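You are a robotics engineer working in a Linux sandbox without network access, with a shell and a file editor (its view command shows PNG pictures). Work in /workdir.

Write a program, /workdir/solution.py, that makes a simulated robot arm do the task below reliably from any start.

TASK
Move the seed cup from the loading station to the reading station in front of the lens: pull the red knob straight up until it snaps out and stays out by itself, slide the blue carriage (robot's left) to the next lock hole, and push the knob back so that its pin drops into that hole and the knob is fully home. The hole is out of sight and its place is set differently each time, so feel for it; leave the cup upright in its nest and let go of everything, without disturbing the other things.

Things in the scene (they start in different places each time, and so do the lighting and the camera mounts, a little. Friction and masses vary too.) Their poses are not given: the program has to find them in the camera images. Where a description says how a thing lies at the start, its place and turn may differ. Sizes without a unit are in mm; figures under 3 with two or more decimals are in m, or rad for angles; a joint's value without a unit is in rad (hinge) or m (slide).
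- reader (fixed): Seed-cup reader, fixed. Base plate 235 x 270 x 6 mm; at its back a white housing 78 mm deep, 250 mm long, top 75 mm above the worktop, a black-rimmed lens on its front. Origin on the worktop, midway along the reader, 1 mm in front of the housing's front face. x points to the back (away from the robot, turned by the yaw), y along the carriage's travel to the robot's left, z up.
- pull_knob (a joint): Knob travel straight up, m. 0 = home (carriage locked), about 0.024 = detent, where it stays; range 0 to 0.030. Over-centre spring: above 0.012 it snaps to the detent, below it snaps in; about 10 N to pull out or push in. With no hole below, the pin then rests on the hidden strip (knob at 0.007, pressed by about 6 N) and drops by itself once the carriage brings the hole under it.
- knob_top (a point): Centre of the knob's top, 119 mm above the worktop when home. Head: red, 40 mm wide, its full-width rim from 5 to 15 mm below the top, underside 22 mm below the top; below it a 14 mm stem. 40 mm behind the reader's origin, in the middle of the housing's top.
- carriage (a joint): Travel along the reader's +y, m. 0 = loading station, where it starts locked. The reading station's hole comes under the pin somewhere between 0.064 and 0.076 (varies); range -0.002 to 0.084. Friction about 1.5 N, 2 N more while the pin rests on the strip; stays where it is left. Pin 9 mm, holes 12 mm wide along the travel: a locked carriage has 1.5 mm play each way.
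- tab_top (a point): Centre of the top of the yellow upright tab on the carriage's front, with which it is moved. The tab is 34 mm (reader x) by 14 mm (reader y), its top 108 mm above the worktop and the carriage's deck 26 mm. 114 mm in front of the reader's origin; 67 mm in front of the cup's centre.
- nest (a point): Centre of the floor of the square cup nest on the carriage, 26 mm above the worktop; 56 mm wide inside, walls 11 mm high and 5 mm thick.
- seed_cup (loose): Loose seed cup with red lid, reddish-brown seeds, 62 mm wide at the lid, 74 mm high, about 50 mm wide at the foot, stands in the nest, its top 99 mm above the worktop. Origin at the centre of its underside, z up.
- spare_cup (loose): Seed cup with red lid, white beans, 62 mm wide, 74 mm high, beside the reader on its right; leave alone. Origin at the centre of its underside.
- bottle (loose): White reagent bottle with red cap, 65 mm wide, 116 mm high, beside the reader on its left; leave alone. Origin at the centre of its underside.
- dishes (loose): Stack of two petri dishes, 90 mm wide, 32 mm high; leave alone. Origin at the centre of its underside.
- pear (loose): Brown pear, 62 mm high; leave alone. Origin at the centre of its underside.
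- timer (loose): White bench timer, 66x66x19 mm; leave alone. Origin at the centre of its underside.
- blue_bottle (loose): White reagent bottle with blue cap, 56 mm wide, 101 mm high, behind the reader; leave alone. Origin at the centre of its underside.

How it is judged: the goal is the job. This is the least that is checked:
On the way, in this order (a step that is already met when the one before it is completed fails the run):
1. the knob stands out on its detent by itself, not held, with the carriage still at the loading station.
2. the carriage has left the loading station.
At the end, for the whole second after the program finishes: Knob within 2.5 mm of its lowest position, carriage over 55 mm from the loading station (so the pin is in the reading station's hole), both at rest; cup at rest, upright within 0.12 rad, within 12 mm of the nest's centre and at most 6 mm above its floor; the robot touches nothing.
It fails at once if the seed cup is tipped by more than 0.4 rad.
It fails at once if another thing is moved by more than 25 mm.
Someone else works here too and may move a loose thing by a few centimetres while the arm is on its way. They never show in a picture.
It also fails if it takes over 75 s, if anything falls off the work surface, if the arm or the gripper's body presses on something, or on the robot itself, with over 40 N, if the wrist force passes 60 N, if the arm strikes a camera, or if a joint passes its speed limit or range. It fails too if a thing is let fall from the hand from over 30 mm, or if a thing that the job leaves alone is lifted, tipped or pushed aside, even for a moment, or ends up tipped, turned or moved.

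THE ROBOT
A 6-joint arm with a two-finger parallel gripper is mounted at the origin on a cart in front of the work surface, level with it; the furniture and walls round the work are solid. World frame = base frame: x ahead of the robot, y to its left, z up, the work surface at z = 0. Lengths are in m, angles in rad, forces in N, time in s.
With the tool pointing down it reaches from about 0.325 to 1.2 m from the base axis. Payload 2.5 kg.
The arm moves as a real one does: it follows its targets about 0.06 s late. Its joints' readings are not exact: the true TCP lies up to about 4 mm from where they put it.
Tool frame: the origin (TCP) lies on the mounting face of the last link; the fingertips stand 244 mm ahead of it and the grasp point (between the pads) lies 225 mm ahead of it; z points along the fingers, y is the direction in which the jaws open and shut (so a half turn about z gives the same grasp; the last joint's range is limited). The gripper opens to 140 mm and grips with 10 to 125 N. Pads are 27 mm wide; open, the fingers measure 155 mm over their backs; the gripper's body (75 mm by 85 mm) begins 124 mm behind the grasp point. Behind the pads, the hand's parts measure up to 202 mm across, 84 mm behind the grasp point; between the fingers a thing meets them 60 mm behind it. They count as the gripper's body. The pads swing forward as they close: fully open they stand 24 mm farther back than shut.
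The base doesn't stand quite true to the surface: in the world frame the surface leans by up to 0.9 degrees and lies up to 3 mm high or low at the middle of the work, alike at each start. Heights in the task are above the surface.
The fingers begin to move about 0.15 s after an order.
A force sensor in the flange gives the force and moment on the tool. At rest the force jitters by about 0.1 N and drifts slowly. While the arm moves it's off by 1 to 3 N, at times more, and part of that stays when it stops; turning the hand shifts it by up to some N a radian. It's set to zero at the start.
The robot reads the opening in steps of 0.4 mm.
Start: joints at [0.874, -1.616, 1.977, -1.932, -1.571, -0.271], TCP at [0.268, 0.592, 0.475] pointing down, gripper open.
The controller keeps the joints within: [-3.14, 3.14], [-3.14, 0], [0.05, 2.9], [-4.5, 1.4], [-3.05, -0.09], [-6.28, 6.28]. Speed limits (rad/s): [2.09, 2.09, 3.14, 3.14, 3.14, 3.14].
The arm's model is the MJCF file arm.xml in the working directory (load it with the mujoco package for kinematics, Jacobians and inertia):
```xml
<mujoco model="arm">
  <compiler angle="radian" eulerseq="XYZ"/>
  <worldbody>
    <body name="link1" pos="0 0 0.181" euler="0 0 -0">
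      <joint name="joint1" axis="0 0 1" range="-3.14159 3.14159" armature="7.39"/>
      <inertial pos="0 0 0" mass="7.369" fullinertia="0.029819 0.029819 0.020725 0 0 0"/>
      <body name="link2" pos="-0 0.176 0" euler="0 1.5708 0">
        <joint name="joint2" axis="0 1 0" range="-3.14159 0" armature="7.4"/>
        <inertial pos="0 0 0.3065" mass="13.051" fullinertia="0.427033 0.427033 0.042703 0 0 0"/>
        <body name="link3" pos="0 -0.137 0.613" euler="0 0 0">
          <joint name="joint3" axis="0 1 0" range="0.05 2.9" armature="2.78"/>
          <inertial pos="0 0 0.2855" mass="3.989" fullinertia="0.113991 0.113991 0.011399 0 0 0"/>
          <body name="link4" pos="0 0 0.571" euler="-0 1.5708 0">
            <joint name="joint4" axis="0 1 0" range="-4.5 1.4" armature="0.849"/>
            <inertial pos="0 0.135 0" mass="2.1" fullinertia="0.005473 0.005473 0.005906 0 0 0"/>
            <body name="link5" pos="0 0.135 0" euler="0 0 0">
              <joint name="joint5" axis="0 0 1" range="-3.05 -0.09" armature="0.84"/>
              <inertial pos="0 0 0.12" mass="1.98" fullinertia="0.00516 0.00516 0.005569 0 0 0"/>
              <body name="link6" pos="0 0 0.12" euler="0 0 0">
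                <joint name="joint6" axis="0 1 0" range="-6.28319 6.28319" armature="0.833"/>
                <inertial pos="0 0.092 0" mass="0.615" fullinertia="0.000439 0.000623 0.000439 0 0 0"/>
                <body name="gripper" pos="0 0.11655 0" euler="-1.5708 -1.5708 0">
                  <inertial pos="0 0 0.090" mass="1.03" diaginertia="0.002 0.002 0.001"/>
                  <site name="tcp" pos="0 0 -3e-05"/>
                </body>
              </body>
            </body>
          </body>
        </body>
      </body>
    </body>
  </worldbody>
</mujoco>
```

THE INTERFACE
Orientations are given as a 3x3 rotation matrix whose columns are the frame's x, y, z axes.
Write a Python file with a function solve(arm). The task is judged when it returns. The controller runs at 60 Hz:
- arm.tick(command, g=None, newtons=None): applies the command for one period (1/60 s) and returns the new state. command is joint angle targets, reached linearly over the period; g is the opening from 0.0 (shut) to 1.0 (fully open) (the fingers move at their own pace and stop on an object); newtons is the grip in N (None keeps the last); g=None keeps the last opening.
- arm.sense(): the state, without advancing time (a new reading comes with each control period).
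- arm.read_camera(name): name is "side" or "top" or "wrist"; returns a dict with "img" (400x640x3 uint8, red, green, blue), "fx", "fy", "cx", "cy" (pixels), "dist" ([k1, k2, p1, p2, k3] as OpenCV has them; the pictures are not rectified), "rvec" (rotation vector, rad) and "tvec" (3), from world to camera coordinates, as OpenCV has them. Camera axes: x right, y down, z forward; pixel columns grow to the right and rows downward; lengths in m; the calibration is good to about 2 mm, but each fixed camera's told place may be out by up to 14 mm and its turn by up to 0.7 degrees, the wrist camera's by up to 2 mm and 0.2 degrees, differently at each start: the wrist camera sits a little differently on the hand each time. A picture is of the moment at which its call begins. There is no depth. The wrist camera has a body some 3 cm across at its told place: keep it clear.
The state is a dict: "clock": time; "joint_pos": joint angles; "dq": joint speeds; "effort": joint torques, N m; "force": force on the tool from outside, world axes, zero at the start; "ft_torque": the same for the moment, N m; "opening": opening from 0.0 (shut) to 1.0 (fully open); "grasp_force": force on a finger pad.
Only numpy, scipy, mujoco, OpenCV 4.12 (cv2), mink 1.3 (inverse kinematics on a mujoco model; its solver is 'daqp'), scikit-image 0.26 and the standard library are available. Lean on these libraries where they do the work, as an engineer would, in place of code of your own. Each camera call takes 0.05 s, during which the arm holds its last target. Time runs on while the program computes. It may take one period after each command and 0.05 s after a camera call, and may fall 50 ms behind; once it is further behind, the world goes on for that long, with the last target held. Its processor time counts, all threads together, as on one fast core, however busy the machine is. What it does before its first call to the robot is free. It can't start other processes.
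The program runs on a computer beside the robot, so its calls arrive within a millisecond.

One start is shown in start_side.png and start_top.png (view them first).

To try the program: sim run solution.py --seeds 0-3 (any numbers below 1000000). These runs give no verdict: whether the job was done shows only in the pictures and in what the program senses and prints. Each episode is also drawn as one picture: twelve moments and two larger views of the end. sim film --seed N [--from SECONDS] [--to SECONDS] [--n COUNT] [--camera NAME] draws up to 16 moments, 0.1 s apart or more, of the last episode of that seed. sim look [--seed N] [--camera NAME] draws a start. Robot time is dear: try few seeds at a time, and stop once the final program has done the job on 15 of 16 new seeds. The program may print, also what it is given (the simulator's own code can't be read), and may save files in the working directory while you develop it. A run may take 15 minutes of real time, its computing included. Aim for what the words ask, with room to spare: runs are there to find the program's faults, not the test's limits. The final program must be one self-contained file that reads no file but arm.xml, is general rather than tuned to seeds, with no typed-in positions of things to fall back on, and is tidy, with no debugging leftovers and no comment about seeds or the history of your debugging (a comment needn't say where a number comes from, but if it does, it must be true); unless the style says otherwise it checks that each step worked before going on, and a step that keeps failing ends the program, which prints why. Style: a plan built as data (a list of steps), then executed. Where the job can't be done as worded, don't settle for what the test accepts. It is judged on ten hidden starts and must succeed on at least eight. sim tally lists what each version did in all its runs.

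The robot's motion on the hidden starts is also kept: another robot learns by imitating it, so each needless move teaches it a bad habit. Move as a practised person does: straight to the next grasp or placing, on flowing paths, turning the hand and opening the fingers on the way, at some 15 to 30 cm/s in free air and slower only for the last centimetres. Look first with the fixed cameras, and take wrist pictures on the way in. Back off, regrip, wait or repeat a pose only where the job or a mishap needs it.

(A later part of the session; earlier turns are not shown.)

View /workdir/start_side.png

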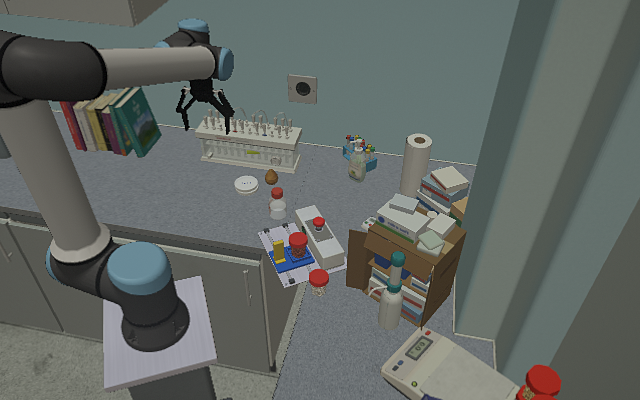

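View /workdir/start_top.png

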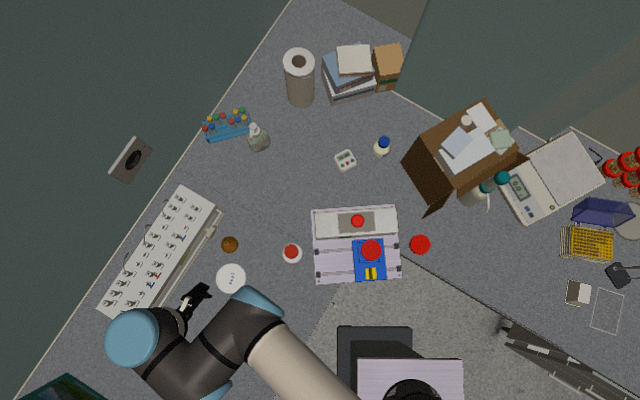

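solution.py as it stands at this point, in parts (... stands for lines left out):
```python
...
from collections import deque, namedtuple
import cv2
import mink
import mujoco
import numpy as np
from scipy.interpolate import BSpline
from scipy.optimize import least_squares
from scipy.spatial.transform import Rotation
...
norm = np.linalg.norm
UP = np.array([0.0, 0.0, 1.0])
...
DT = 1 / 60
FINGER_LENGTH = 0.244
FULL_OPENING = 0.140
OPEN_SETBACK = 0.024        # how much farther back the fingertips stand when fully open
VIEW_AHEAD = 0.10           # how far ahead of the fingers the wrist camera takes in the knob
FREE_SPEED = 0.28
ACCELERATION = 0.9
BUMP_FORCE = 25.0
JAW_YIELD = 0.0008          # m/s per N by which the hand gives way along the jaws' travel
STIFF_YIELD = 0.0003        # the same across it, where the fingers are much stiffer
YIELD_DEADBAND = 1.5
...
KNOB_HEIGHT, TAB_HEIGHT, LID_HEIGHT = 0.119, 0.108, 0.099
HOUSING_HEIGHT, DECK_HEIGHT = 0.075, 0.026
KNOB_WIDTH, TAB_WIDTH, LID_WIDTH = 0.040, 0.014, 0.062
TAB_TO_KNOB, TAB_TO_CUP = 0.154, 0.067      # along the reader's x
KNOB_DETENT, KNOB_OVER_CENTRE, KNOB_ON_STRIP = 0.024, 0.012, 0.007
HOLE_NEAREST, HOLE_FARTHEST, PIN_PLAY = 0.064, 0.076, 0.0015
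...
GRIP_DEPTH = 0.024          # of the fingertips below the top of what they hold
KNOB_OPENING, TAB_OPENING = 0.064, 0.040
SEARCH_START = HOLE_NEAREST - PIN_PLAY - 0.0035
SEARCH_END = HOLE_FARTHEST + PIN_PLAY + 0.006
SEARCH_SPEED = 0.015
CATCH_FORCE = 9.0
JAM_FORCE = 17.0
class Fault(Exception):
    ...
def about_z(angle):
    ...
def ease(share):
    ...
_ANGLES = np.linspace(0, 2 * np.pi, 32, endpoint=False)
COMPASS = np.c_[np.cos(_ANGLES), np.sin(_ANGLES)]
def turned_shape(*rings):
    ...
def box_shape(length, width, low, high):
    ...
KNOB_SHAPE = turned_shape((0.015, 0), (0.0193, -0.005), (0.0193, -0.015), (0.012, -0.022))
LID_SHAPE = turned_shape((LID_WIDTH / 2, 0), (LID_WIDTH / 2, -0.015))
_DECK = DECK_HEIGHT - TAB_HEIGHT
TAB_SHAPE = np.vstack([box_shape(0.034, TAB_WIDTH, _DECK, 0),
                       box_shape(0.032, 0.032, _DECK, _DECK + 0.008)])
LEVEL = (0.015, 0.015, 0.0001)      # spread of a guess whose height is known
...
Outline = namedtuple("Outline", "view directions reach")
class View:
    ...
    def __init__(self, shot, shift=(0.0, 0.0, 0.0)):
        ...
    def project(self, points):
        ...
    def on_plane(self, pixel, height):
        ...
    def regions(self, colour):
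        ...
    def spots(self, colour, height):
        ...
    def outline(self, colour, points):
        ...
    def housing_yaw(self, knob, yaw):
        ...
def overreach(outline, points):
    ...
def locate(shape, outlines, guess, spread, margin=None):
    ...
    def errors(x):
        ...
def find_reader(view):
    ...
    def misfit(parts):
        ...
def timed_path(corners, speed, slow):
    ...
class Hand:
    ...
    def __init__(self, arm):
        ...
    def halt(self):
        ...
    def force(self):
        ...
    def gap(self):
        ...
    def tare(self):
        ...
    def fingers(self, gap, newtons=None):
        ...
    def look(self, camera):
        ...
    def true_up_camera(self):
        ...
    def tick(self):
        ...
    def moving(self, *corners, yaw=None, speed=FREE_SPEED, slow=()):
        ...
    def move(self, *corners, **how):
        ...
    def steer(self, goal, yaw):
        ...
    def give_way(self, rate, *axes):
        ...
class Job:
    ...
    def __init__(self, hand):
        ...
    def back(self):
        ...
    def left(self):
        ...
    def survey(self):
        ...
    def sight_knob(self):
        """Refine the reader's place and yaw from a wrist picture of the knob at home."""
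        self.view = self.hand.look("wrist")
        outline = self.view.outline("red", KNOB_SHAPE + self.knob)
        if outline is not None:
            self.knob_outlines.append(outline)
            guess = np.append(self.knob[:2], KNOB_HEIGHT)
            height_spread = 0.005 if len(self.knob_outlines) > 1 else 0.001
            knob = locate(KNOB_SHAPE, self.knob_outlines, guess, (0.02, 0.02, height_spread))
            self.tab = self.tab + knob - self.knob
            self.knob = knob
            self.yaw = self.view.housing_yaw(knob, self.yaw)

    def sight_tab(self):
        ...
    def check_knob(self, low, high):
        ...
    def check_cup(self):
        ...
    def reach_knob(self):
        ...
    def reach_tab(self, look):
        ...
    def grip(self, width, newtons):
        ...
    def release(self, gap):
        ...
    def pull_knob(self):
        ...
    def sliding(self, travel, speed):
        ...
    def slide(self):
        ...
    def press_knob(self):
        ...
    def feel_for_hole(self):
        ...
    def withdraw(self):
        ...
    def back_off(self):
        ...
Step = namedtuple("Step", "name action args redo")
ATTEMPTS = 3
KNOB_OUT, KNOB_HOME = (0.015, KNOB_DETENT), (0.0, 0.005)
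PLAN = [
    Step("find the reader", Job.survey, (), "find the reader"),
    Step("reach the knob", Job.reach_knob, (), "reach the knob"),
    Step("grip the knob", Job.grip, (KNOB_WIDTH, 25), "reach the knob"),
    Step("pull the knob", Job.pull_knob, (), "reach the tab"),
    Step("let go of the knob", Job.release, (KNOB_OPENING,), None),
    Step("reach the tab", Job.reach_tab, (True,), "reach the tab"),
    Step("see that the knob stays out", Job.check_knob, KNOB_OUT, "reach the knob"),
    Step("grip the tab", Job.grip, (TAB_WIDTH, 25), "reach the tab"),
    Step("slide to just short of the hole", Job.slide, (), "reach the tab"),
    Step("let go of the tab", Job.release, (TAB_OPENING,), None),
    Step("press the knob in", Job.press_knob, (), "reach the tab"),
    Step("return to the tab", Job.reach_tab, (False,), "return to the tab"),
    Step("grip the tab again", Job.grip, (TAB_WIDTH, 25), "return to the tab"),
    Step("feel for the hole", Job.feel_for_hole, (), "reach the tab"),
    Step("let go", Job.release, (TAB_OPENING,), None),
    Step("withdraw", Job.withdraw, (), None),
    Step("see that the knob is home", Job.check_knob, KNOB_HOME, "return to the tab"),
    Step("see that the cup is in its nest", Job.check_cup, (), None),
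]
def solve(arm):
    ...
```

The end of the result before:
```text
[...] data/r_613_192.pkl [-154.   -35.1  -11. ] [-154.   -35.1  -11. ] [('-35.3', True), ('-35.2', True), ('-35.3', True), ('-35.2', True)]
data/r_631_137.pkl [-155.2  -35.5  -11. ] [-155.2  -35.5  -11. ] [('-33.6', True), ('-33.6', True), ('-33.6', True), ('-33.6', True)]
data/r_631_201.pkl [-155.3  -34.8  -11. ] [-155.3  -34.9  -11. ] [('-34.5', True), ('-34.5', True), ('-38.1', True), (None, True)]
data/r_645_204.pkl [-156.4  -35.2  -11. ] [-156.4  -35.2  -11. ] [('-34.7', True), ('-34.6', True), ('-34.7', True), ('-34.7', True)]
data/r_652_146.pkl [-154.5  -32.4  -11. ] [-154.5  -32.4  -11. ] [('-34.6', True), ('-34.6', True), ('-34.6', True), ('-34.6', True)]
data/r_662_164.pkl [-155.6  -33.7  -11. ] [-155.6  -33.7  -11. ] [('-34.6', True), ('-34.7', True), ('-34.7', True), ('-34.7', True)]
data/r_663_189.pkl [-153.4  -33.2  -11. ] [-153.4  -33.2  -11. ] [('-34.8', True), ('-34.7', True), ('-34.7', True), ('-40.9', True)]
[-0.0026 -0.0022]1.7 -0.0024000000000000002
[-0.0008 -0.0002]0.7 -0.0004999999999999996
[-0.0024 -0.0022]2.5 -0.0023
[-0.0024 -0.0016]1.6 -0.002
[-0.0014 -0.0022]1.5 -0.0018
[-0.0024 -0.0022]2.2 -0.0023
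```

```bash
cd /workdir; cat solution.py devtail.py > dev.py; sim run dev.py --seeds 9; sim run dev.py --seeds 11; awk 'length>100' solution.py; sed -n 1,345p solution.py
```

```text
seed 9: ran (14.47 s)
  peaks (forces smoothed over 0.04 s; joint_speed as a share of its limit): {'wrist_N': 15.8, 'joint_speed': 0.22}
  printed:
    Done: the cup is at the reading station and the knob is home.
    631_204 knob z 124.0 yaw -5.8 [-154.   -34.6  -11. ]
    ['loc32 0.1', 'loc32 2.6', 'loc32 12.4', 'loc32 2.3', 'loc32 2.1', 'lift 24.4', 'lift 0.9', 'loc32 2.5']
    peaks [6, 7, 11, 2, 4, 7, 6, 1, 11, 3, 8, 12, 16, 2] press low 6.5 endF 0.5 fric 2.9 travel 79.5 centring 0.0 gaps [0.07, 0.07, 0.07]
seed 9 drawn, picture: /workdir/pics/film_23_9.png
1 run
seed 11: ran (14.55 s)
  peaks (forces smoothed over 0.04 s; joint_speed as a share of its limit): {'wrist_N': 16.41, 'joint_speed': 0.24}
  printed:
    Done: the cup is at the reading station and the knob is home.
    630_141 knob z 124.5 yaw -9.3 [-154.   -34.1  -11. ]
    ['loc32 0.0', 'loc32 3.0', 'loc32 18.6', 'loc32 3.0', 'loc32 1.3', 'lift 22.7', 'lift 1.4', 'loc32 2.0']
    peaks [8, 7, 11, 2, 4, 8, 6, 1, 11, 3, 8, 13, 17, 3] press low 6.5 endF 0.7 fric 3.3 travel 79.0 centring 0.6 gaps [0.07, 0.07, 0.07]
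seed 11 drawn, picture: /workdir/pics/film_24_11.png
1 run
                # The spring's force halves just before its centre; stop between there and the strip.
"""Move the seed cup from the reader's loading station to its reading station.

The knob is pulled out onto its detent, the carriage is slid to just short of
where the hole can be, the knob is pressed in so that its pin rides on the
strip, and the carriage is eased on until the pin is felt to catch in the hole.
PLAN, at the end of the file, lists the steps.  Units are m, rad, N and s.
"""
from collections import deque, namedtuple

import cv2
import mink
import mujoco
import numpy as np
from scipy.interpolate import BSpline
from scipy.optimize import least_squares
from scipy.spatial.transform import Rotation

cv2.setNumThreads(1)
norm = np.linalg.norm
UP = np.array([0.0, 0.0, 1.0])

# The robot.
DT = 1 / 60
FINGER_LENGTH = 0.244
FULL_OPENING = 0.140
OPEN_SETBACK = 0.024        # how much farther back the fingertips stand when fully open
VIEW_AHEAD = 0.10           # how far ahead of the fingers the wrist camera takes in the knob
FREE_SPEED = 0.28
ACCELERATION = 0.9
BUMP_FORCE = 25.0
JAW_YIELD = 0.0008          # m/s per N by which the hand gives way along the jaws' travel
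STIFF_YIELD = 0.0003        # the same across it, where the fingers are much stiffer
YIELD_DEADBAND = 1.5

# The reader.
KNOB_HEIGHT, TAB_HEIGHT, LID_HEIGHT = 0.119, 0.108, 0.099
HOUSING_HEIGHT, DECK_HEIGHT = 0.075, 0.026
KNOB_WIDTH, TAB_WIDTH, LID_WIDTH = 0.040, 0.014, 0.062
TAB_TO_KNOB, TAB_TO_CUP = 0.154, 0.067      # along the reader's x
KNOB_DETENT, KNOB_OVER_CENTRE, KNOB_ON_STRIP = 0.024, 0.012, 0.007
HOLE_NEAREST, HOLE_FARTHEST, PIN_PLAY = 0.064, 0.076, 0.0015

# The handling.
GRIP_DEPTH = 0.024          # of the fingertips below the top of what they hold
KNOB_OPENING, TAB_OPENING = 0.064, 0.040
SEARCH_START = HOLE_NEAREST - PIN_PLAY - 0.0035
SEARCH_END = HOLE_FARTHEST + PIN_PLAY + 0.006
SEARCH_SPEED = 0.015
CATCH_FORCE = 9.0
JAM_FORCE = 17.0


class Fault(Exception):
    """A step did not work."""


def about_z(angle):
    return Rotation.from_euler("z", angle).as_matrix()


def ease(share):
    share = np.clip(share, 0.0, 1.0)
    return share * share * (3 - 2 * share)


# ------------------------------------------------------------------- vision

_ANGLES = np.linspace(0, 2 * np.pi, 32, endpoint=False)
COMPASS = np.c_[np.cos(_ANGLES), np.sin(_ANGLES)]


def turned_shape(*rings):
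    return np.vstack([np.c_[r * COMPASS, np.full(len(COMPASS), z)] for r, z in rings])


def box_shape(length, width, low, high):
    return np.array([(i * length / 2, j * width / 2, z)
                     for i in (-1, 1) for j in (-1, 1) for z in (low, high)])


# Hull points of the parts, from the centre of each one's top.
KNOB_SHAPE = turned_shape((0.015, 0), (0.0193, -0.005), (0.0193, -0.015), (0.012, -0.022))
LID_SHAPE = turned_shape((LID_WIDTH / 2, 0), (LID_WIDTH / 2, -0.015))
_DECK = DECK_HEIGHT - TAB_HEIGHT
TAB_SHAPE = np.vstack([box_shape(0.034, TAB_WIDTH, _DECK, 0),
                       box_shape(0.032, 0.032, _DECK, _DECK + 0.008)])
LEVEL = (0.015, 0.015, 0.0001)      # spread of a guess whose height is known

# How far a part's silhouette reaches, in pixels, along each unhidden direction.
Outline = namedtuple("Outline", "view directions reach")


class View:
    """One picture with its calibration; shift corrects the camera's told place."""

    def __init__(self, shot, shift=(0.0, 0.0, 0.0)):
        self.img = shot["img"]
        self.K = np.array([[shot["fx"], 0, shot["cx"]], [0, shot["fy"], shot["cy"]], [0, 0, 1]])
        self.dist, self.rvec, self.tvec = (np.asarray(shot[k], float)
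                                           for k in ("dist", "rvec", "tvec"))
        self.R = cv2.Rodrigues(self.rvec)[0]
        self.tvec = self.tvec - self.R @ shift
        self.origin = -self.R.T @ self.tvec

    def project(self, points):
        return cv2.projectPoints(points, self.rvec, self.tvec, self.K, self.dist)[0][:, 0]

    def on_plane(self, pixel, height):
        flat = cv2.undistortPoints(np.reshape(pixel, (1, 1, 2)), self.K, self.dist)
        ray = self.R.T @ np.append(flat, 1.0)
        return self.origin + ray * (height - self.origin[2]) / ray[2]

    def regions(self, colour):
        """Label image, areas and centroids of the red or of the yellow regions."""
        r, g, b = (c.astype(np.int16) for c in cv2.split(self.img))
        if colour == "red":
            mask = (3 * (r - np.maximum(g, b)) > r + 24) & (3 * (g - b) < r - b)
        else:
            mask = (5 * (np.minimum(r, g) - b) > r + 40) & (3 * g > 2 * r)
        _, labels, stats, centres = cv2.connectedComponentsWithStats(mask.view(np.uint8))
        stats[0] = 0
        return labels, stats[:, cv2.CC_STAT_AREA], centres

    def spots(self, colour, height):
        """Place and width of each coloured region, taken as a disc at this height."""
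        _, areas, centres = self.regions(colour)
        for i in np.flatnonzero(areas > 30):
            place = self.on_plane(centres[i], height)
            depth = self.R[2] @ (place - self.origin)
            yield place, np.sqrt(4 * areas[i] / np.pi) * depth / self.K[0, 0]

    def outline(self, colour, points):
        """Outline of the region where these hull points are expected, or None."""
        expected = self.project(points)
        size = np.ptp(expected, axis=0).max()
        area = cv2.contourArea(cv2.convexHull(expected.astype(np.float32)))
        labels, areas, centres = self.regions(colour)
        miss = norm(centres - expected.mean(axis=0), axis=1)
        miss[(areas < 0.3 * area) | (areas > 1.8 * area)] = np.inf
        if miss.min() > 1.5 * size:
            return None
        region = (labels == miss.argmin()).view(np.uint8)
        hull = cv2.convexHull(cv2.findNonZero(region))[:, 0]
        extremes = hull[(hull @ COMPASS.T).argmax(axis=0)]
        # An edge against the black fingers or the picture's border is not the part's own.
        hidden = cv2.dilate(cv2.inRange(self.img, (0, 0, 0), (32, 32, 32)), np.ones((7, 7)),
                            borderType=cv2.BORDER_CONSTANT, borderValue=255)
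        own = hidden[extremes[:, 1], extremes[:, 0]] == 0
        if own.mean() < 0.4:
            return None
        return Outline(self, COMPASS[own], (extremes * COMPASS).sum(axis=1)[own])

    def housing_yaw(self, knob, yaw):
        """Refine the reader's yaw from the long edges in a 1 px/mm plan of the housing."""
        size = np.array([300, 140])
        plan_axes = about_z(yaw) @ np.array([[0, -1, 0], [-1, 0, 0], [0, 0, -1.0]])
        middle = 1000 * plan_axes.T @ (knob + (HOUSING_HEIGHT - KNOB_HEIGHT) * UP - self.origin)
        plan_K = np.diag([middle[2], middle[2], 1.0])
        plan_K[:2, 2] = size / 2 - middle[:2]
        maps = cv2.initUndistortRectifyMap(self.K, self.dist, plan_axes.T @ self.R.T, plan_K,
                                           size.tolist(), cv2.CV_32FC1)
        plan = cv2.remap(cv2.cvtColor(self.img, cv2.COLOR_RGB2GRAY), *maps, cv2.INTER_LINEAR,
                         borderMode=cv2.BORDER_REPLICATE)
        lines = cv2.createLineSegmentDetector(cv2.LSD_REFINE_STD, 0.6).detect(plan)[0]
        run = np.zeros((0, 2)) if lines is None else lines[:, 0, 2:] - lines[:, 0, :2]
        run = run[(abs(run[:, 0]) > 70) & (abs(run[:, 1]) < 0.3 * abs(run[:, 0]))]
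        if not len(run):
            return yaw
        return yaw - float(np.average(np.arctan(run[:, 1] / run[:, 0]), weights=run[:, 0] ** 2))


def overreach(outline, points):
    """Pixels by which the hull points' silhouette exceeds the outline, per direction."""
    return (outline.view.project(points) @ outline.directions.T).max(axis=0) - outline.reach


def locate(shape, outlines, guess, spread, margin=None):
    """Place of a shape that best fits its outlines, given a guess and its spread per axis.

    Blur and rounded edges shrink an outline by an even margin, which is fitted unless given.
    """
    spread = np.asarray(spread)

    def errors(x):
        points = shape + guess + x[:3] * spread
        shrink = x[3] if margin is None else margin
        return np.concatenate([overreach(o, points) - shrink for o in outlines] + [x[:3]])

    fit = least_squares(errors, np.zeros(4 if margin is None else 3),
                        loss="soft_l1", ftol=1e-4, max_nfev=15)
    return guess + fit.x[:3] * spread


def find_reader(view):
    """Knob top, tab top and yaw: the knob, lid and tab that lie as they do on the reader."""
    reds = list(view.spots("red", (KNOB_HEIGHT + LID_HEIGHT) / 2))
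    knobs = [p for p, width in reds if abs(width - KNOB_WIDTH) < 0.011]
    lids = [p for p, width in reds if abs(width - LID_WIDTH) < 0.012]
    tabs = [p for p, width in view.spots("yellow", (TAB_HEIGHT + DECK_HEIGHT) / 2) if width < 0.06]

    def misfit(parts):
        knob, lid, tab = (p[:2] for p in parts)
        return (abs(norm(lid - tab) - TAB_TO_CUP) + abs(norm(knob - tab) - TAB_TO_KNOB)
                + abs(norm(knob - lid) - (TAB_TO_KNOB - TAB_TO_CUP)))

    best = min(((k, c, t) for t in tabs for c in lids if norm(c - t) < 2 * TAB_TO_CUP
                for k in knobs), key=misfit, default=None)
    if best is None or misfit(best) > 0.05:
        raise Fault("the reader with its cup is not to be seen from above")
    knob, lid, tab = best
    knob[2], tab[2] = KNOB_HEIGHT, TAB_HEIGHT
    yaw = view.housing_yaw(knob, np.arctan2(lid[1] - tab[1], lid[0] - tab[0]))
    places = []
    for colour, shape, place in (("red", KNOB_SHAPE, knob),
                                 ("yellow", TAB_SHAPE @ about_z(yaw).T, tab)):
        outline = view.outline(colour, shape + place)
        places.append(place if outline is None else locate(shape, [outline], place, LEVEL))
    return *places, yaw


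# ------------------------------------------------------------------- motion

def timed_path(corners, speed, slow):
    """One point per period along a spline that rounds the corners.

    slow lists (distance from the end, speed within that distance).
    """
    degree = min(3, len(corners) - 1)
    knots = np.r_[[0] * degree, np.linspace(0, 1, len(corners) - degree + 1), [1] * degree]
    points = BSpline(knots, np.array(corners), degree)(np.linspace(0, 1, 300))
    along = np.r_[0, np.cumsum(norm(np.diff(points, axis=0), axis=1) + 1e-9)]
    bend = norm(np.gradient(np.gradient(points, along, axis=0), along, axis=0), axis=1)
    limit = np.minimum(speed ** 2, ACCELERATION / (bend + 1e-9))      # on the squared speed
    for distance, lower in slow:
        limit = np.where(along[-1] - along < distance, np.minimum(limit, lower ** 2), limit)
    limit[[0, -1]] = 0
    gain = 2 * ACCELERATION * along
    limit = np.minimum.accumulate(limit - gain) + gain
    limit = np.minimum.accumulate((limit + gain)[::-1])[::-1] - gain
    pace = np.sqrt(np.maximum(limit, 1e-12))
    times = np.r_[0, np.cumsum(2 * np.diff(along) / (pace[1:] + pace[:-1]))]
    reached = np.interp(np.arange(-4 * DT, times[-1] + 6 * DT, DT), times, along)
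    reached = np.convolve(reached, np.ones(6) / 6, "valid")
    return np.column_stack([np.interp(reached, along, axis) for axis in points.T])


class Hand:
    """Drives the point between the shut fingertips, with the tool pointing down."""

    def __init__(self, arm):
        self.arm = arm
        self.joints = mink.Configuration(mujoco.MjModel.from_xml_path("arm.xml"))
        self.task = mink.FrameTask("tcp", "site", position_cost=1.0, orientation_cost=1.0)
        self.state = arm.sense()
        self.order = {}
        self.camera_error = 0.0
        self.readings = deque([self.state["force"]], maxlen=4)
        self.zero = np.zeros(3)
        self.halt()

    def halt(self):
        """Drop the path and set the target to where the hand is, since it runs behind."""
        self.joints.update(self.state["joint_pos"])
        pose = self.joints.get_transform_frame_to_world("tcp", "site").as_matrix()
        self.tip = pose[:3, 3] - FINGER_LENGTH * UP
        self.yaw = np.arctan2(pose[1, 0], pose[0, 0])
        self.ahead = np.zeros((0, 4))       # x, y, z and yaw still to be commanded

    @property
    def force(self):
        return np.mean(self.readings, axis=0) - self.zero

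    @property
    def gap(self):
        return self.state["opening"] * FULL_OPENING

    def tare(self):
        self.zero = np.mean(self.readings, axis=0)

    def fingers(self, gap, newtons=None):
        self.order = dict(g=gap / FULL_OPENING, newtons=newtons)

    def look(self, camera):
        error = self.camera_error if camera == "wrist" else 0.0
        return View(self.arm.read_camera(camera), -error * about_z(self.yaw)[:, 1])

    def true_up_camera(self):
        """At rest: find the wrist camera's sideways error from where it sees the fingertips."""
        view = View(self.arm.read_camera("wrist"))
        brightness = cv2.blur(cv2.cvtColor(view.img, cv2.COLOR_RGB2GRAY).astype(np.float32), (1, 5))
        scan = np.linspace(-0.005, 0.005, 51)
        edges = []
        for side in (-1, 1):
            across = np.outer(side * self.gap / 2 + scan, about_z(self.yaw)[:, 1])
            pixels = view.project(self.tip + OPEN_SETBACK * UP + across).astype(np.float32)
            profile = cv2.remap(brightness, pixels[None], None, cv2.INTER_CUBIC)[0]
            edges.append(scan[np.argmin(side * np.gradient(profile))])
        if np.ptp(edges) < 0.004:
            self.camera_error = np.mean(edges)

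    def tick(self):
        turn = mink.SO3.from_rpy_radians(np.pi, 0.0, self.yaw)
        self.task.set_target(
            mink.SE3.from_rotation_and_translation(turn, self.tip + FINGER_LENGTH * UP))
        for _ in range(2):
            change = mink.solve_ik(self.joints, [self.task], 1.0, "daqp", 1e-9)
            self.joints.integrate_inplace(change, 1.0)
        self.state = self.arm.tick(self.joints.q.copy(), **self.order)
        self.readings.append(self.state["force"])

    def moving(self, *corners, yaw=None, speed=FREE_SPEED, slow=()):
        """Follow a path, handing back control after each period."""
        points = timed_path([self.tip, *corners], speed, slow)
        turn = 0.0 if yaw is None else yaw - self.yaw
        self.ahead = np.c_[points, self.yaw + turn * ease(np.linspace(0, 1.5, len(points)))]
        allowed = max(BUMP_FORCE, norm(self.force) + 10.0)
        while len(self.ahead):
            self.tip, self.yaw = self.ahead[0, :3].copy(), self.ahead[0, 3]
            self.ahead = self.ahead[1:]
            self.tick()
            if norm(self.force) > allowed:
                self.halt()
                raise Fault("the hand met an unexpected force")
            yield

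    def move(self, *corners, **how):
        for _ in self.moving(*corners, **how):
            pass

    def steer(self, goal, yaw):
        """Bend the rest of the path smoothly to a better-known goal."""
        periods = len(self.ahead)
        if periods:
            share = ease(np.arange(1, periods + 1) / min(periods, 24))
            self.ahead += np.outer(share, np.append(goal, yaw) - self.ahead[-1])

    def give_way(self, rate, *axes):
        """Shift the hand and the rest of its path so as to shed loads along these axes."""
        for axis in axes:
            load = self.force @ axis
            shift = axis * rate * DT * (load - np.clip(load, -YIELD_DEADBAND, YIELD_DEADBAND))
            self.tip = self.tip + shift
            self.ahead[:, :3] += shift
```

```bash
cd /workdir; python - <<'E'
s=open('solution.py').read()
def rep(a,b):
    global s
    assert s.count(a)==1,a
    s=s.replace(a,b)
rep("            height_spread = 0.005 if len(self.knob_outlines) > 1 else 0.001\n","")
rep("height_spread","0.001")
rep("# The spring's force halves just before its centre; stop between there and the strip.","# The force halves just before the snap; stop between there and the strip.")
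open('solution.py','w').write(s)
E
sim run solution.py --seeds 100-107
```

```text
seed 100: ran (14.67 s)
  peaks (forces smoothed over 0.04 s; joint_speed as a share of its limit): {'wrist_N': 15.73, 'joint_speed': 0.26}
  printed:
    Done: the cup is at the reading station and the knob is home.
seed 101: ran (13.83 s)
  peaks (forces smoothed over 0.04 s; joint_speed as a share of its limit): {'wrist_N': 16.84, 'joint_speed': 0.24}
  printed:
    Done: the cup is at the reading station and the knob is home.
seed 102: ran (13.32 s)
  peaks (forces smoothed over 0.04 s; joint_speed as a share of its limit): {'wrist_N': 17.89, 'joint_speed': 0.22}
  printed:
    Done: the cup is at the reading station and the knob is home.
seed 103: ran (14.18 s)
  peaks (forces smoothed over 0.04 s; joint_speed as a share of its limit): {'wrist_N': 17.64, 'joint_speed': 0.28}
  printed:
    Done: the cup is at the reading station and the knob is home.
seed 104: ran (14.17 s)
  peaks (forces smoothed over 0.04 s; joint_speed as a share of its limit): {'wrist_N': 17.34, 'joint_speed': 0.23}
  printed:
    Done: the cup is at the reading station and the knob is home.
seed 105: ran (13.8 s)
  peaks (forces smoothed over 0.04 s; joint_speed as a share of its limit): {'wrist_N': 16.43, 'joint_speed': 0.26}
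  printed:
    Done: the cup is at the reading station and the knob is home.
seed 106: ran (13.97 s)
  peaks (forces smoothed over 0.04 s; joint_speed as a share of its limit): {'wrist_N': 15.97, 'joint_speed': 0.23}
  printed:
    Done: the cup is at the reading station and the knob is home.
seed 107: ran (14.08 s)
  peaks (forces smoothed over 0.04 s; joint_speed as a share of its limit): {'wrist_N': 16.5, 'joint_speed': 0.25}
  printed:
    Done: the cup is at the reading station and the knob is home.
seed 100 drawn, picture: /workdir/pics/film_32_100.png
seed 101 drawn, picture: /workdir/pics/film_32_101.png
seed 102 drawn, picture: /workdir/pics/film_32_102.png
seed 103 drawn, picture: /workdir/pics/film_32_103.png
seed 104 drawn, picture: /workdir/pics/film_32_104.png
seed 105 drawn, picture: /workdir/pics/film_32_105.png
seed 106 drawn, picture: /workdir/pics/film_32_106.png
seed 107 drawn, picture: /workdir/pics/film_32_107.png
8 run
```

```bash
cd /workdir; sim run solution.py --seeds 108-115 | grep -v drawn; python - <<'E'
import cv2,glob,numpy as np
I=[cv2.imread(glob.glob(f'pics/film_*_{s}.png')[0]) for s in range(100,116)]
g=lambda L,n:np.vstack([np.hstack(L[i:i+n]) for i in range(0,len(L),n)])
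cv2.imwrite('pics/a.png',g([cv2.resize(i[675:,:600],None,fx=.8,fy=.8,interpolation=3) for i in I],4))
c=lambda i,y,x:cv2.resize(i[y+70:y+185,x+95:x+205],None,fx=2.3,fy=2.3,interpolation=2)
cv2.imwrite('pics/b.png',g([np.hstack([c(i,0,0),c(i,450,900)]) for i in I],4))
E
sim tally
```

View /workdir/pics/a.png

View /workdir/pics/b.png

```text
seed 108: ran (13.93 s)
  peaks (forces smoothed over 0.04 s; joint_speed as a share of its limit): {'wrist_N': 16.87, 'joint_speed': 0.23}
  printed:
    Done: the cup is at the reading station and the knob is home.
seed 109: ran (14.15 s)
  peaks (forces smoothed over 0.04 s; joint_speed as a share of its limit): {'wrist_N': 16.3, 'joint_speed': 0.22}
  printed:
    Done: the cup is at the reading station and the knob is home.
seed 110: ran (14.35 s)
  peaks (forces smoothed over 0.04 s; joint_speed as a share of its limit): {'wrist_N': 16.06, 'joint_speed': 0.27}
  printed:
    Done: the cup is at the reading station and the knob is home.
seed 111: ran (13.88 s)
  peaks (forces smoothed over 0.04 s; joint_speed as a share of its limit): {'wrist_N': 16.84, 'joint_speed': 0.27}
  printed:
    Done: the cup is at the reading station and the knob is home.
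seed 112: ran (14.25 s)
  peaks (forces smoothed over 0.04 s; joint_speed as a share of its limit): {'wrist_N': 17.02, 'joint_speed': 0.22}
  printed:
    Done: the cup is at the reading station and the knob is home.
seed 113: ran (13.65 s)
  peaks (forces smoothed over 0.04 s; joint_speed as a share of its limit): {'wrist_N': 16.41, 'joint_speed': 0.25}
  printed:
    Done: the cup is at the reading station and the knob is home.
seed 114: ran (14.28 s)
  peaks (forces smoothed over 0.04 s; joint_speed as a share of its limit): {'wrist_N': 16.38, 'joint_speed': 0.26}
  printed:
    Done: the cup is at the reading station and the knob is home.
seed 115: ran (14.15 s)
  peaks (forces smoothed over 0.04 s; joint_speed as a share of its limit): {'wrist_N': 17.04, 'joint_speed': 0.26}
  printed:
    Done: the cup is at the reading station and the knob is home.
8 run
version 1, cap.py: 6 runs, on seeds 0-5; peak wrist force 0 N, highest fall 0 mm, largest shift of a thing to be left alone 0 mm
version 2, probe.py: 3 runs, on seeds 0-2; peak wrist force 8 N, highest fall 0 mm, largest shift of a thing to be left alone 0 mm
version 3, dev.py: 2 runs, on seeds 0-1; peak wrist force 18 N, highest fall 0 mm, largest shift of a thing to be left alone 0 mm
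version 4, dev.py: 5 runs, on seeds 2-6; peak wrist force 64 N, highest fall 0 mm, largest shift of a thing to be left alone 0 mm
version 5, inj.py: 1 runs, on seeds 2; peak wrist force 36 N, highest fall 0 mm, largest shift of a thing to be left alone 0 mm
version 6, inj2.py: 1 runs, on seeds 7; peak wrist force 16 N, highest fall 0 mm, largest shift of a thing to be left alone 0 mm
version 7, dev.py: 4 runs, on seeds 8-11; peak wrist force 31 N, highest fall 0 mm, largest shift of a thing to be left alone 0 mm
version 8, dev.py: 2 runs, on seeds 9,11; peak wrist force 16 N, highest fall 0 mm, largest shift of a thing to be left alone 0 mm
version 9, solution.py as it stands: 16 runs, on seeds 100-115; peak wrist force 18 N, highest fall 0 mm, largest shift of a thing to be left alone 0 mm
```

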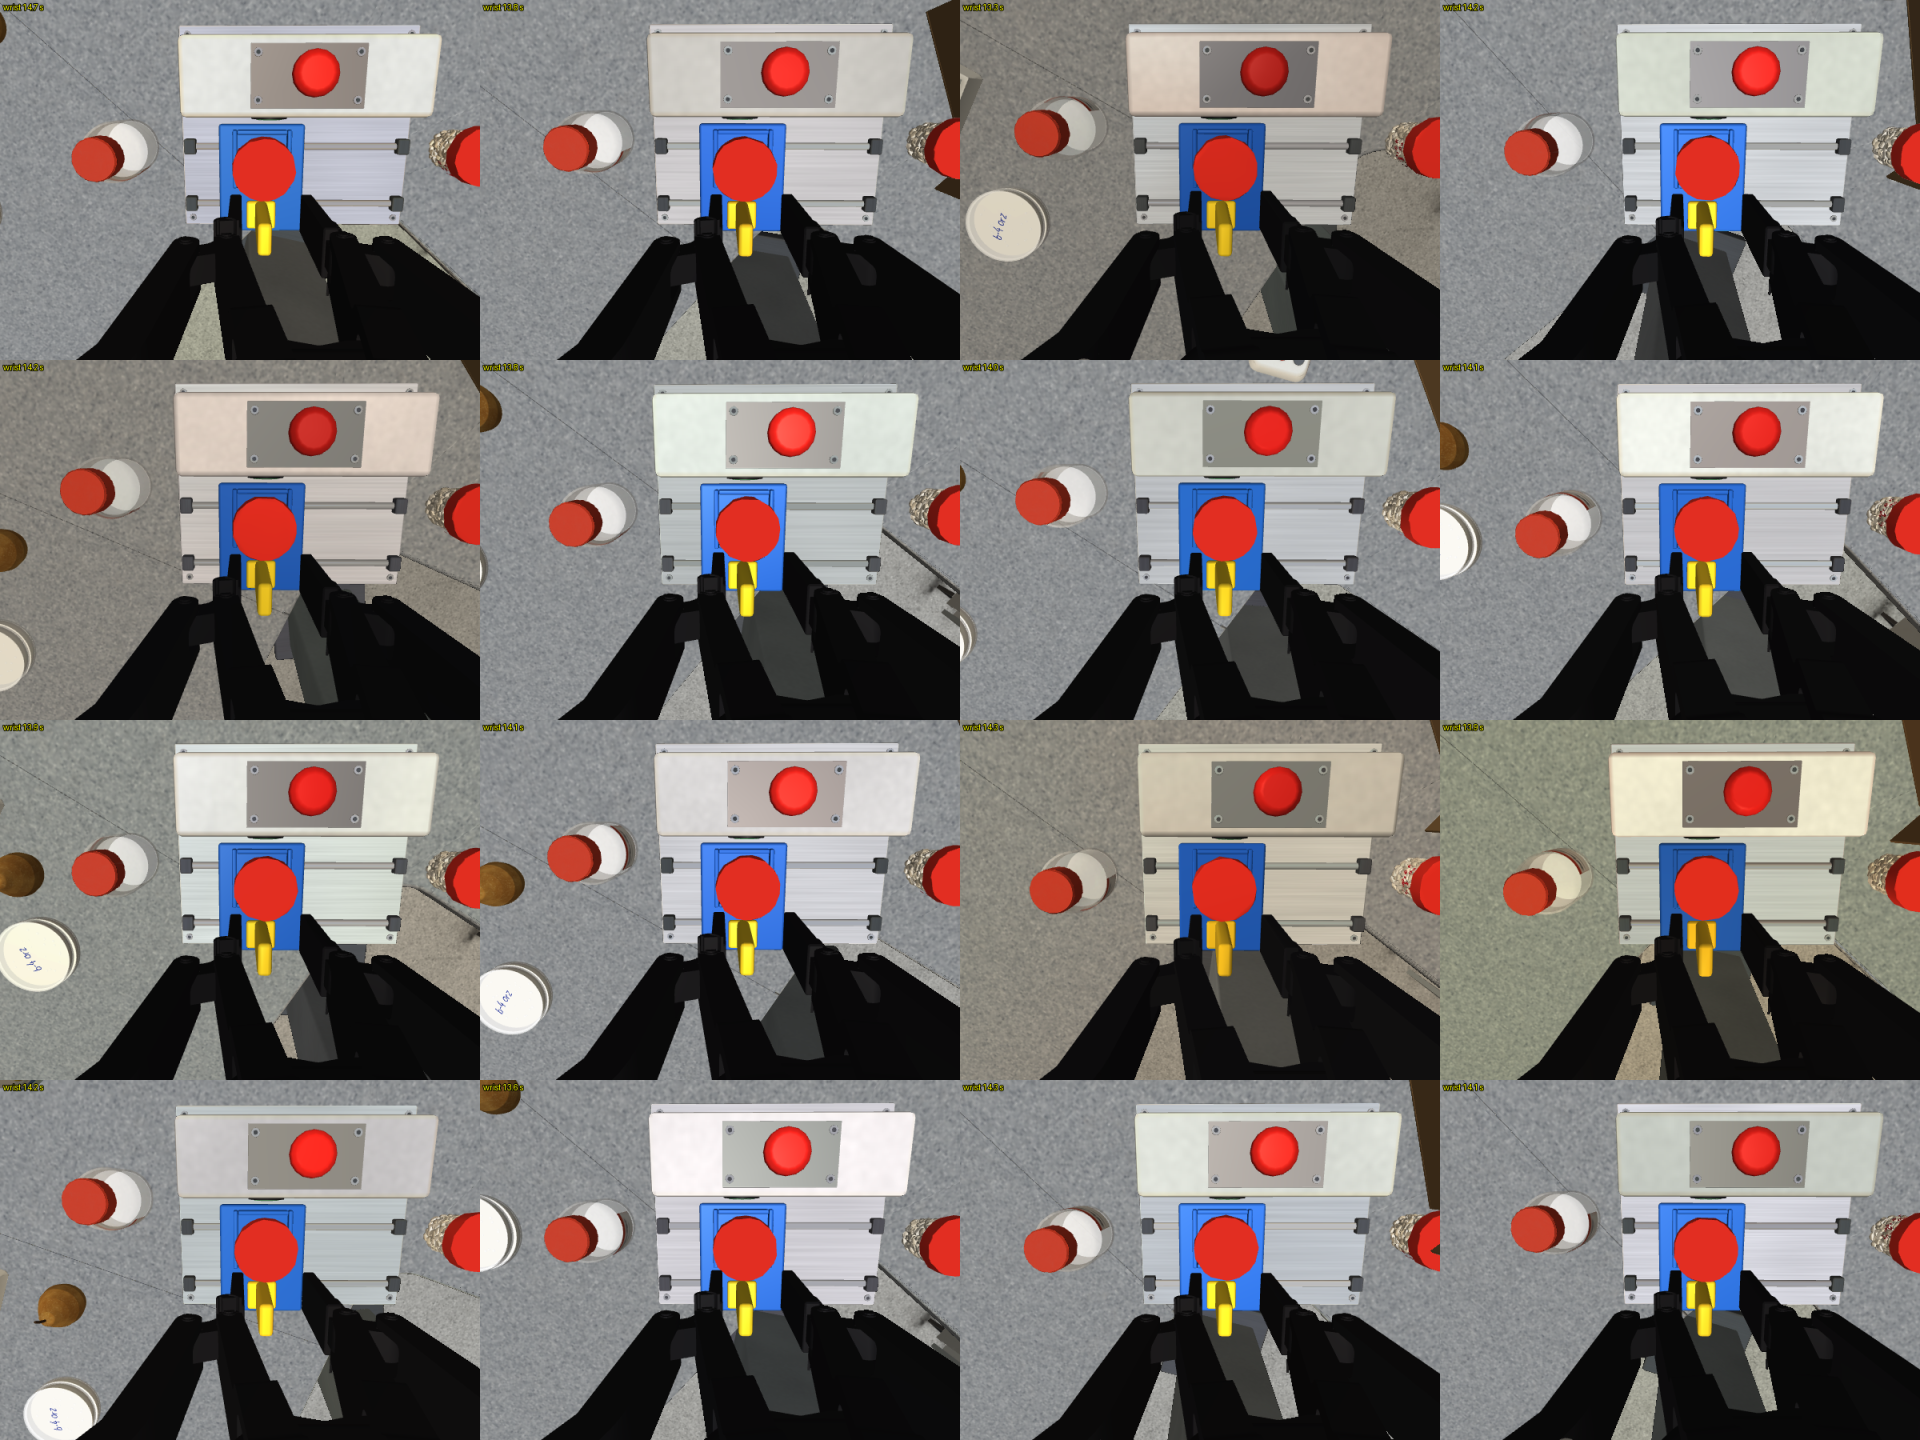

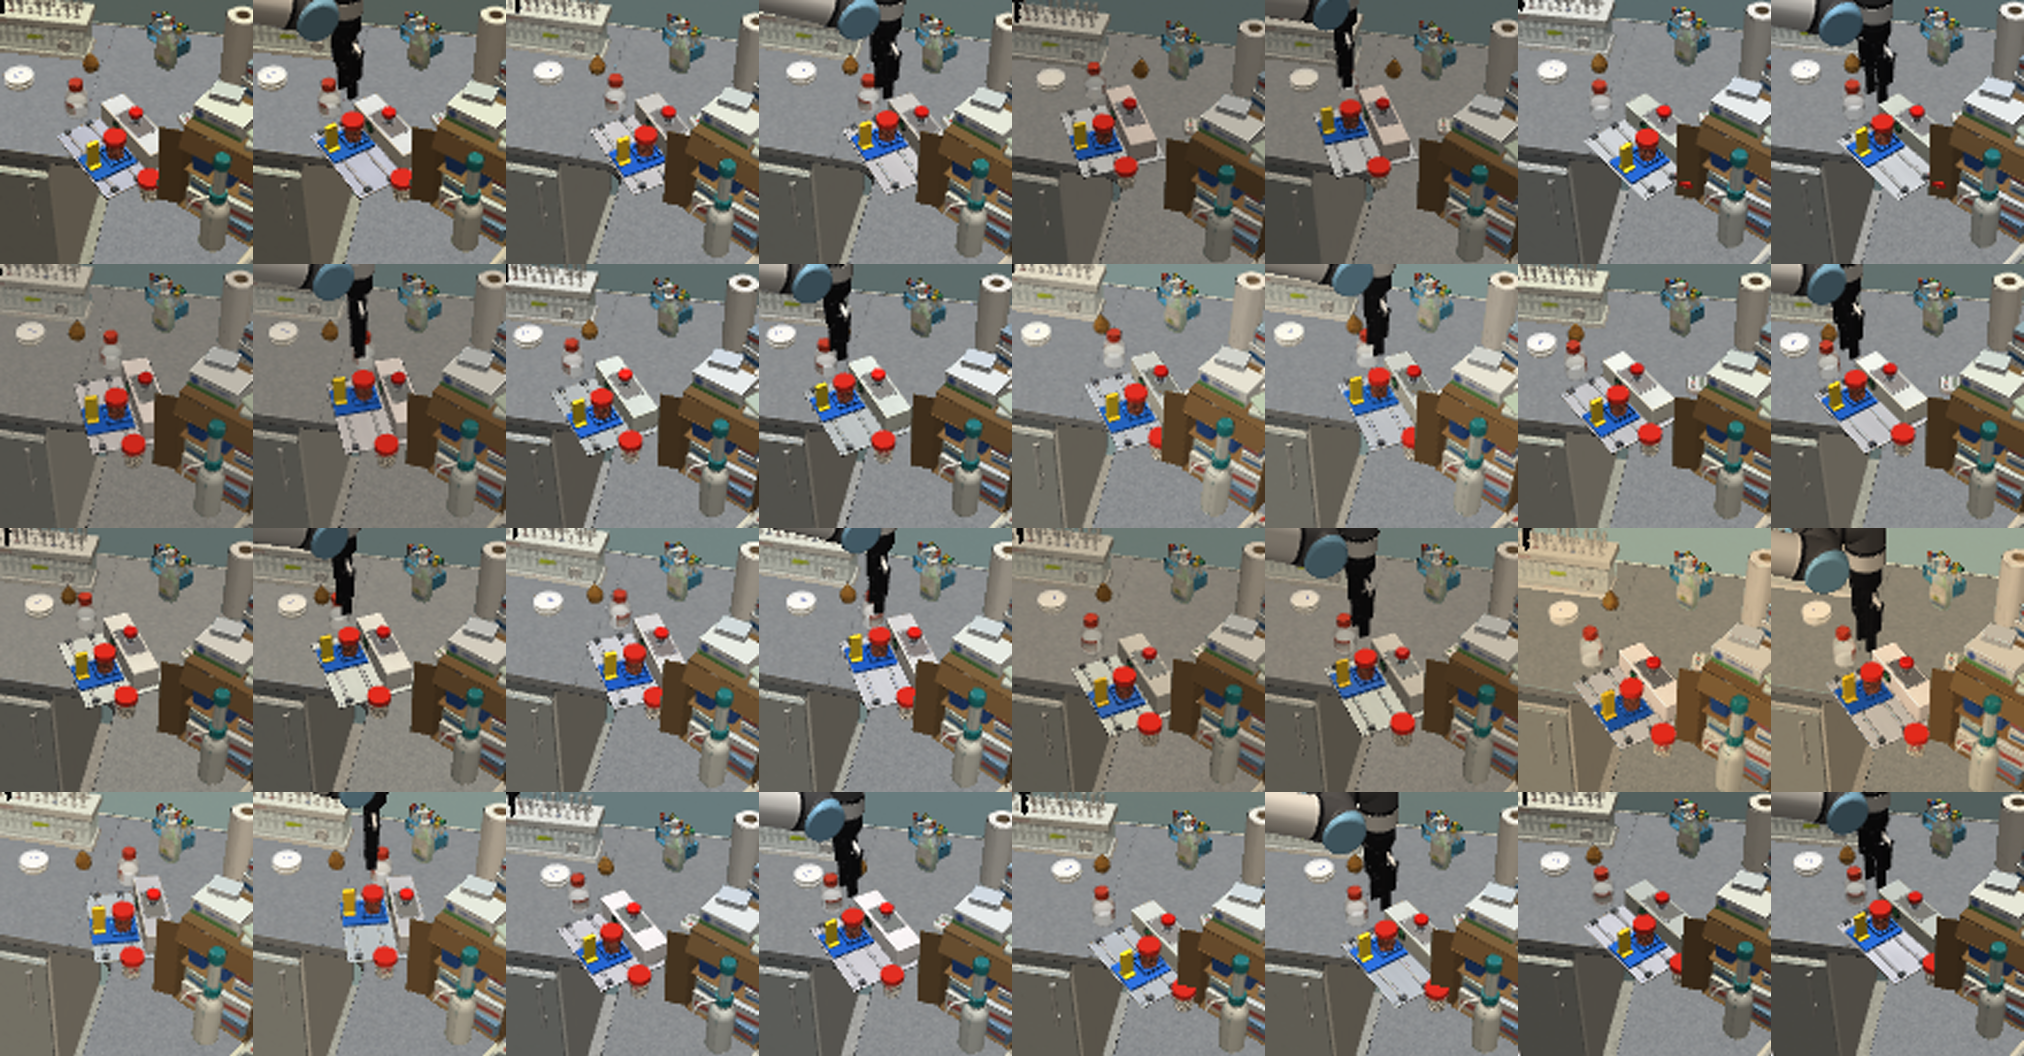

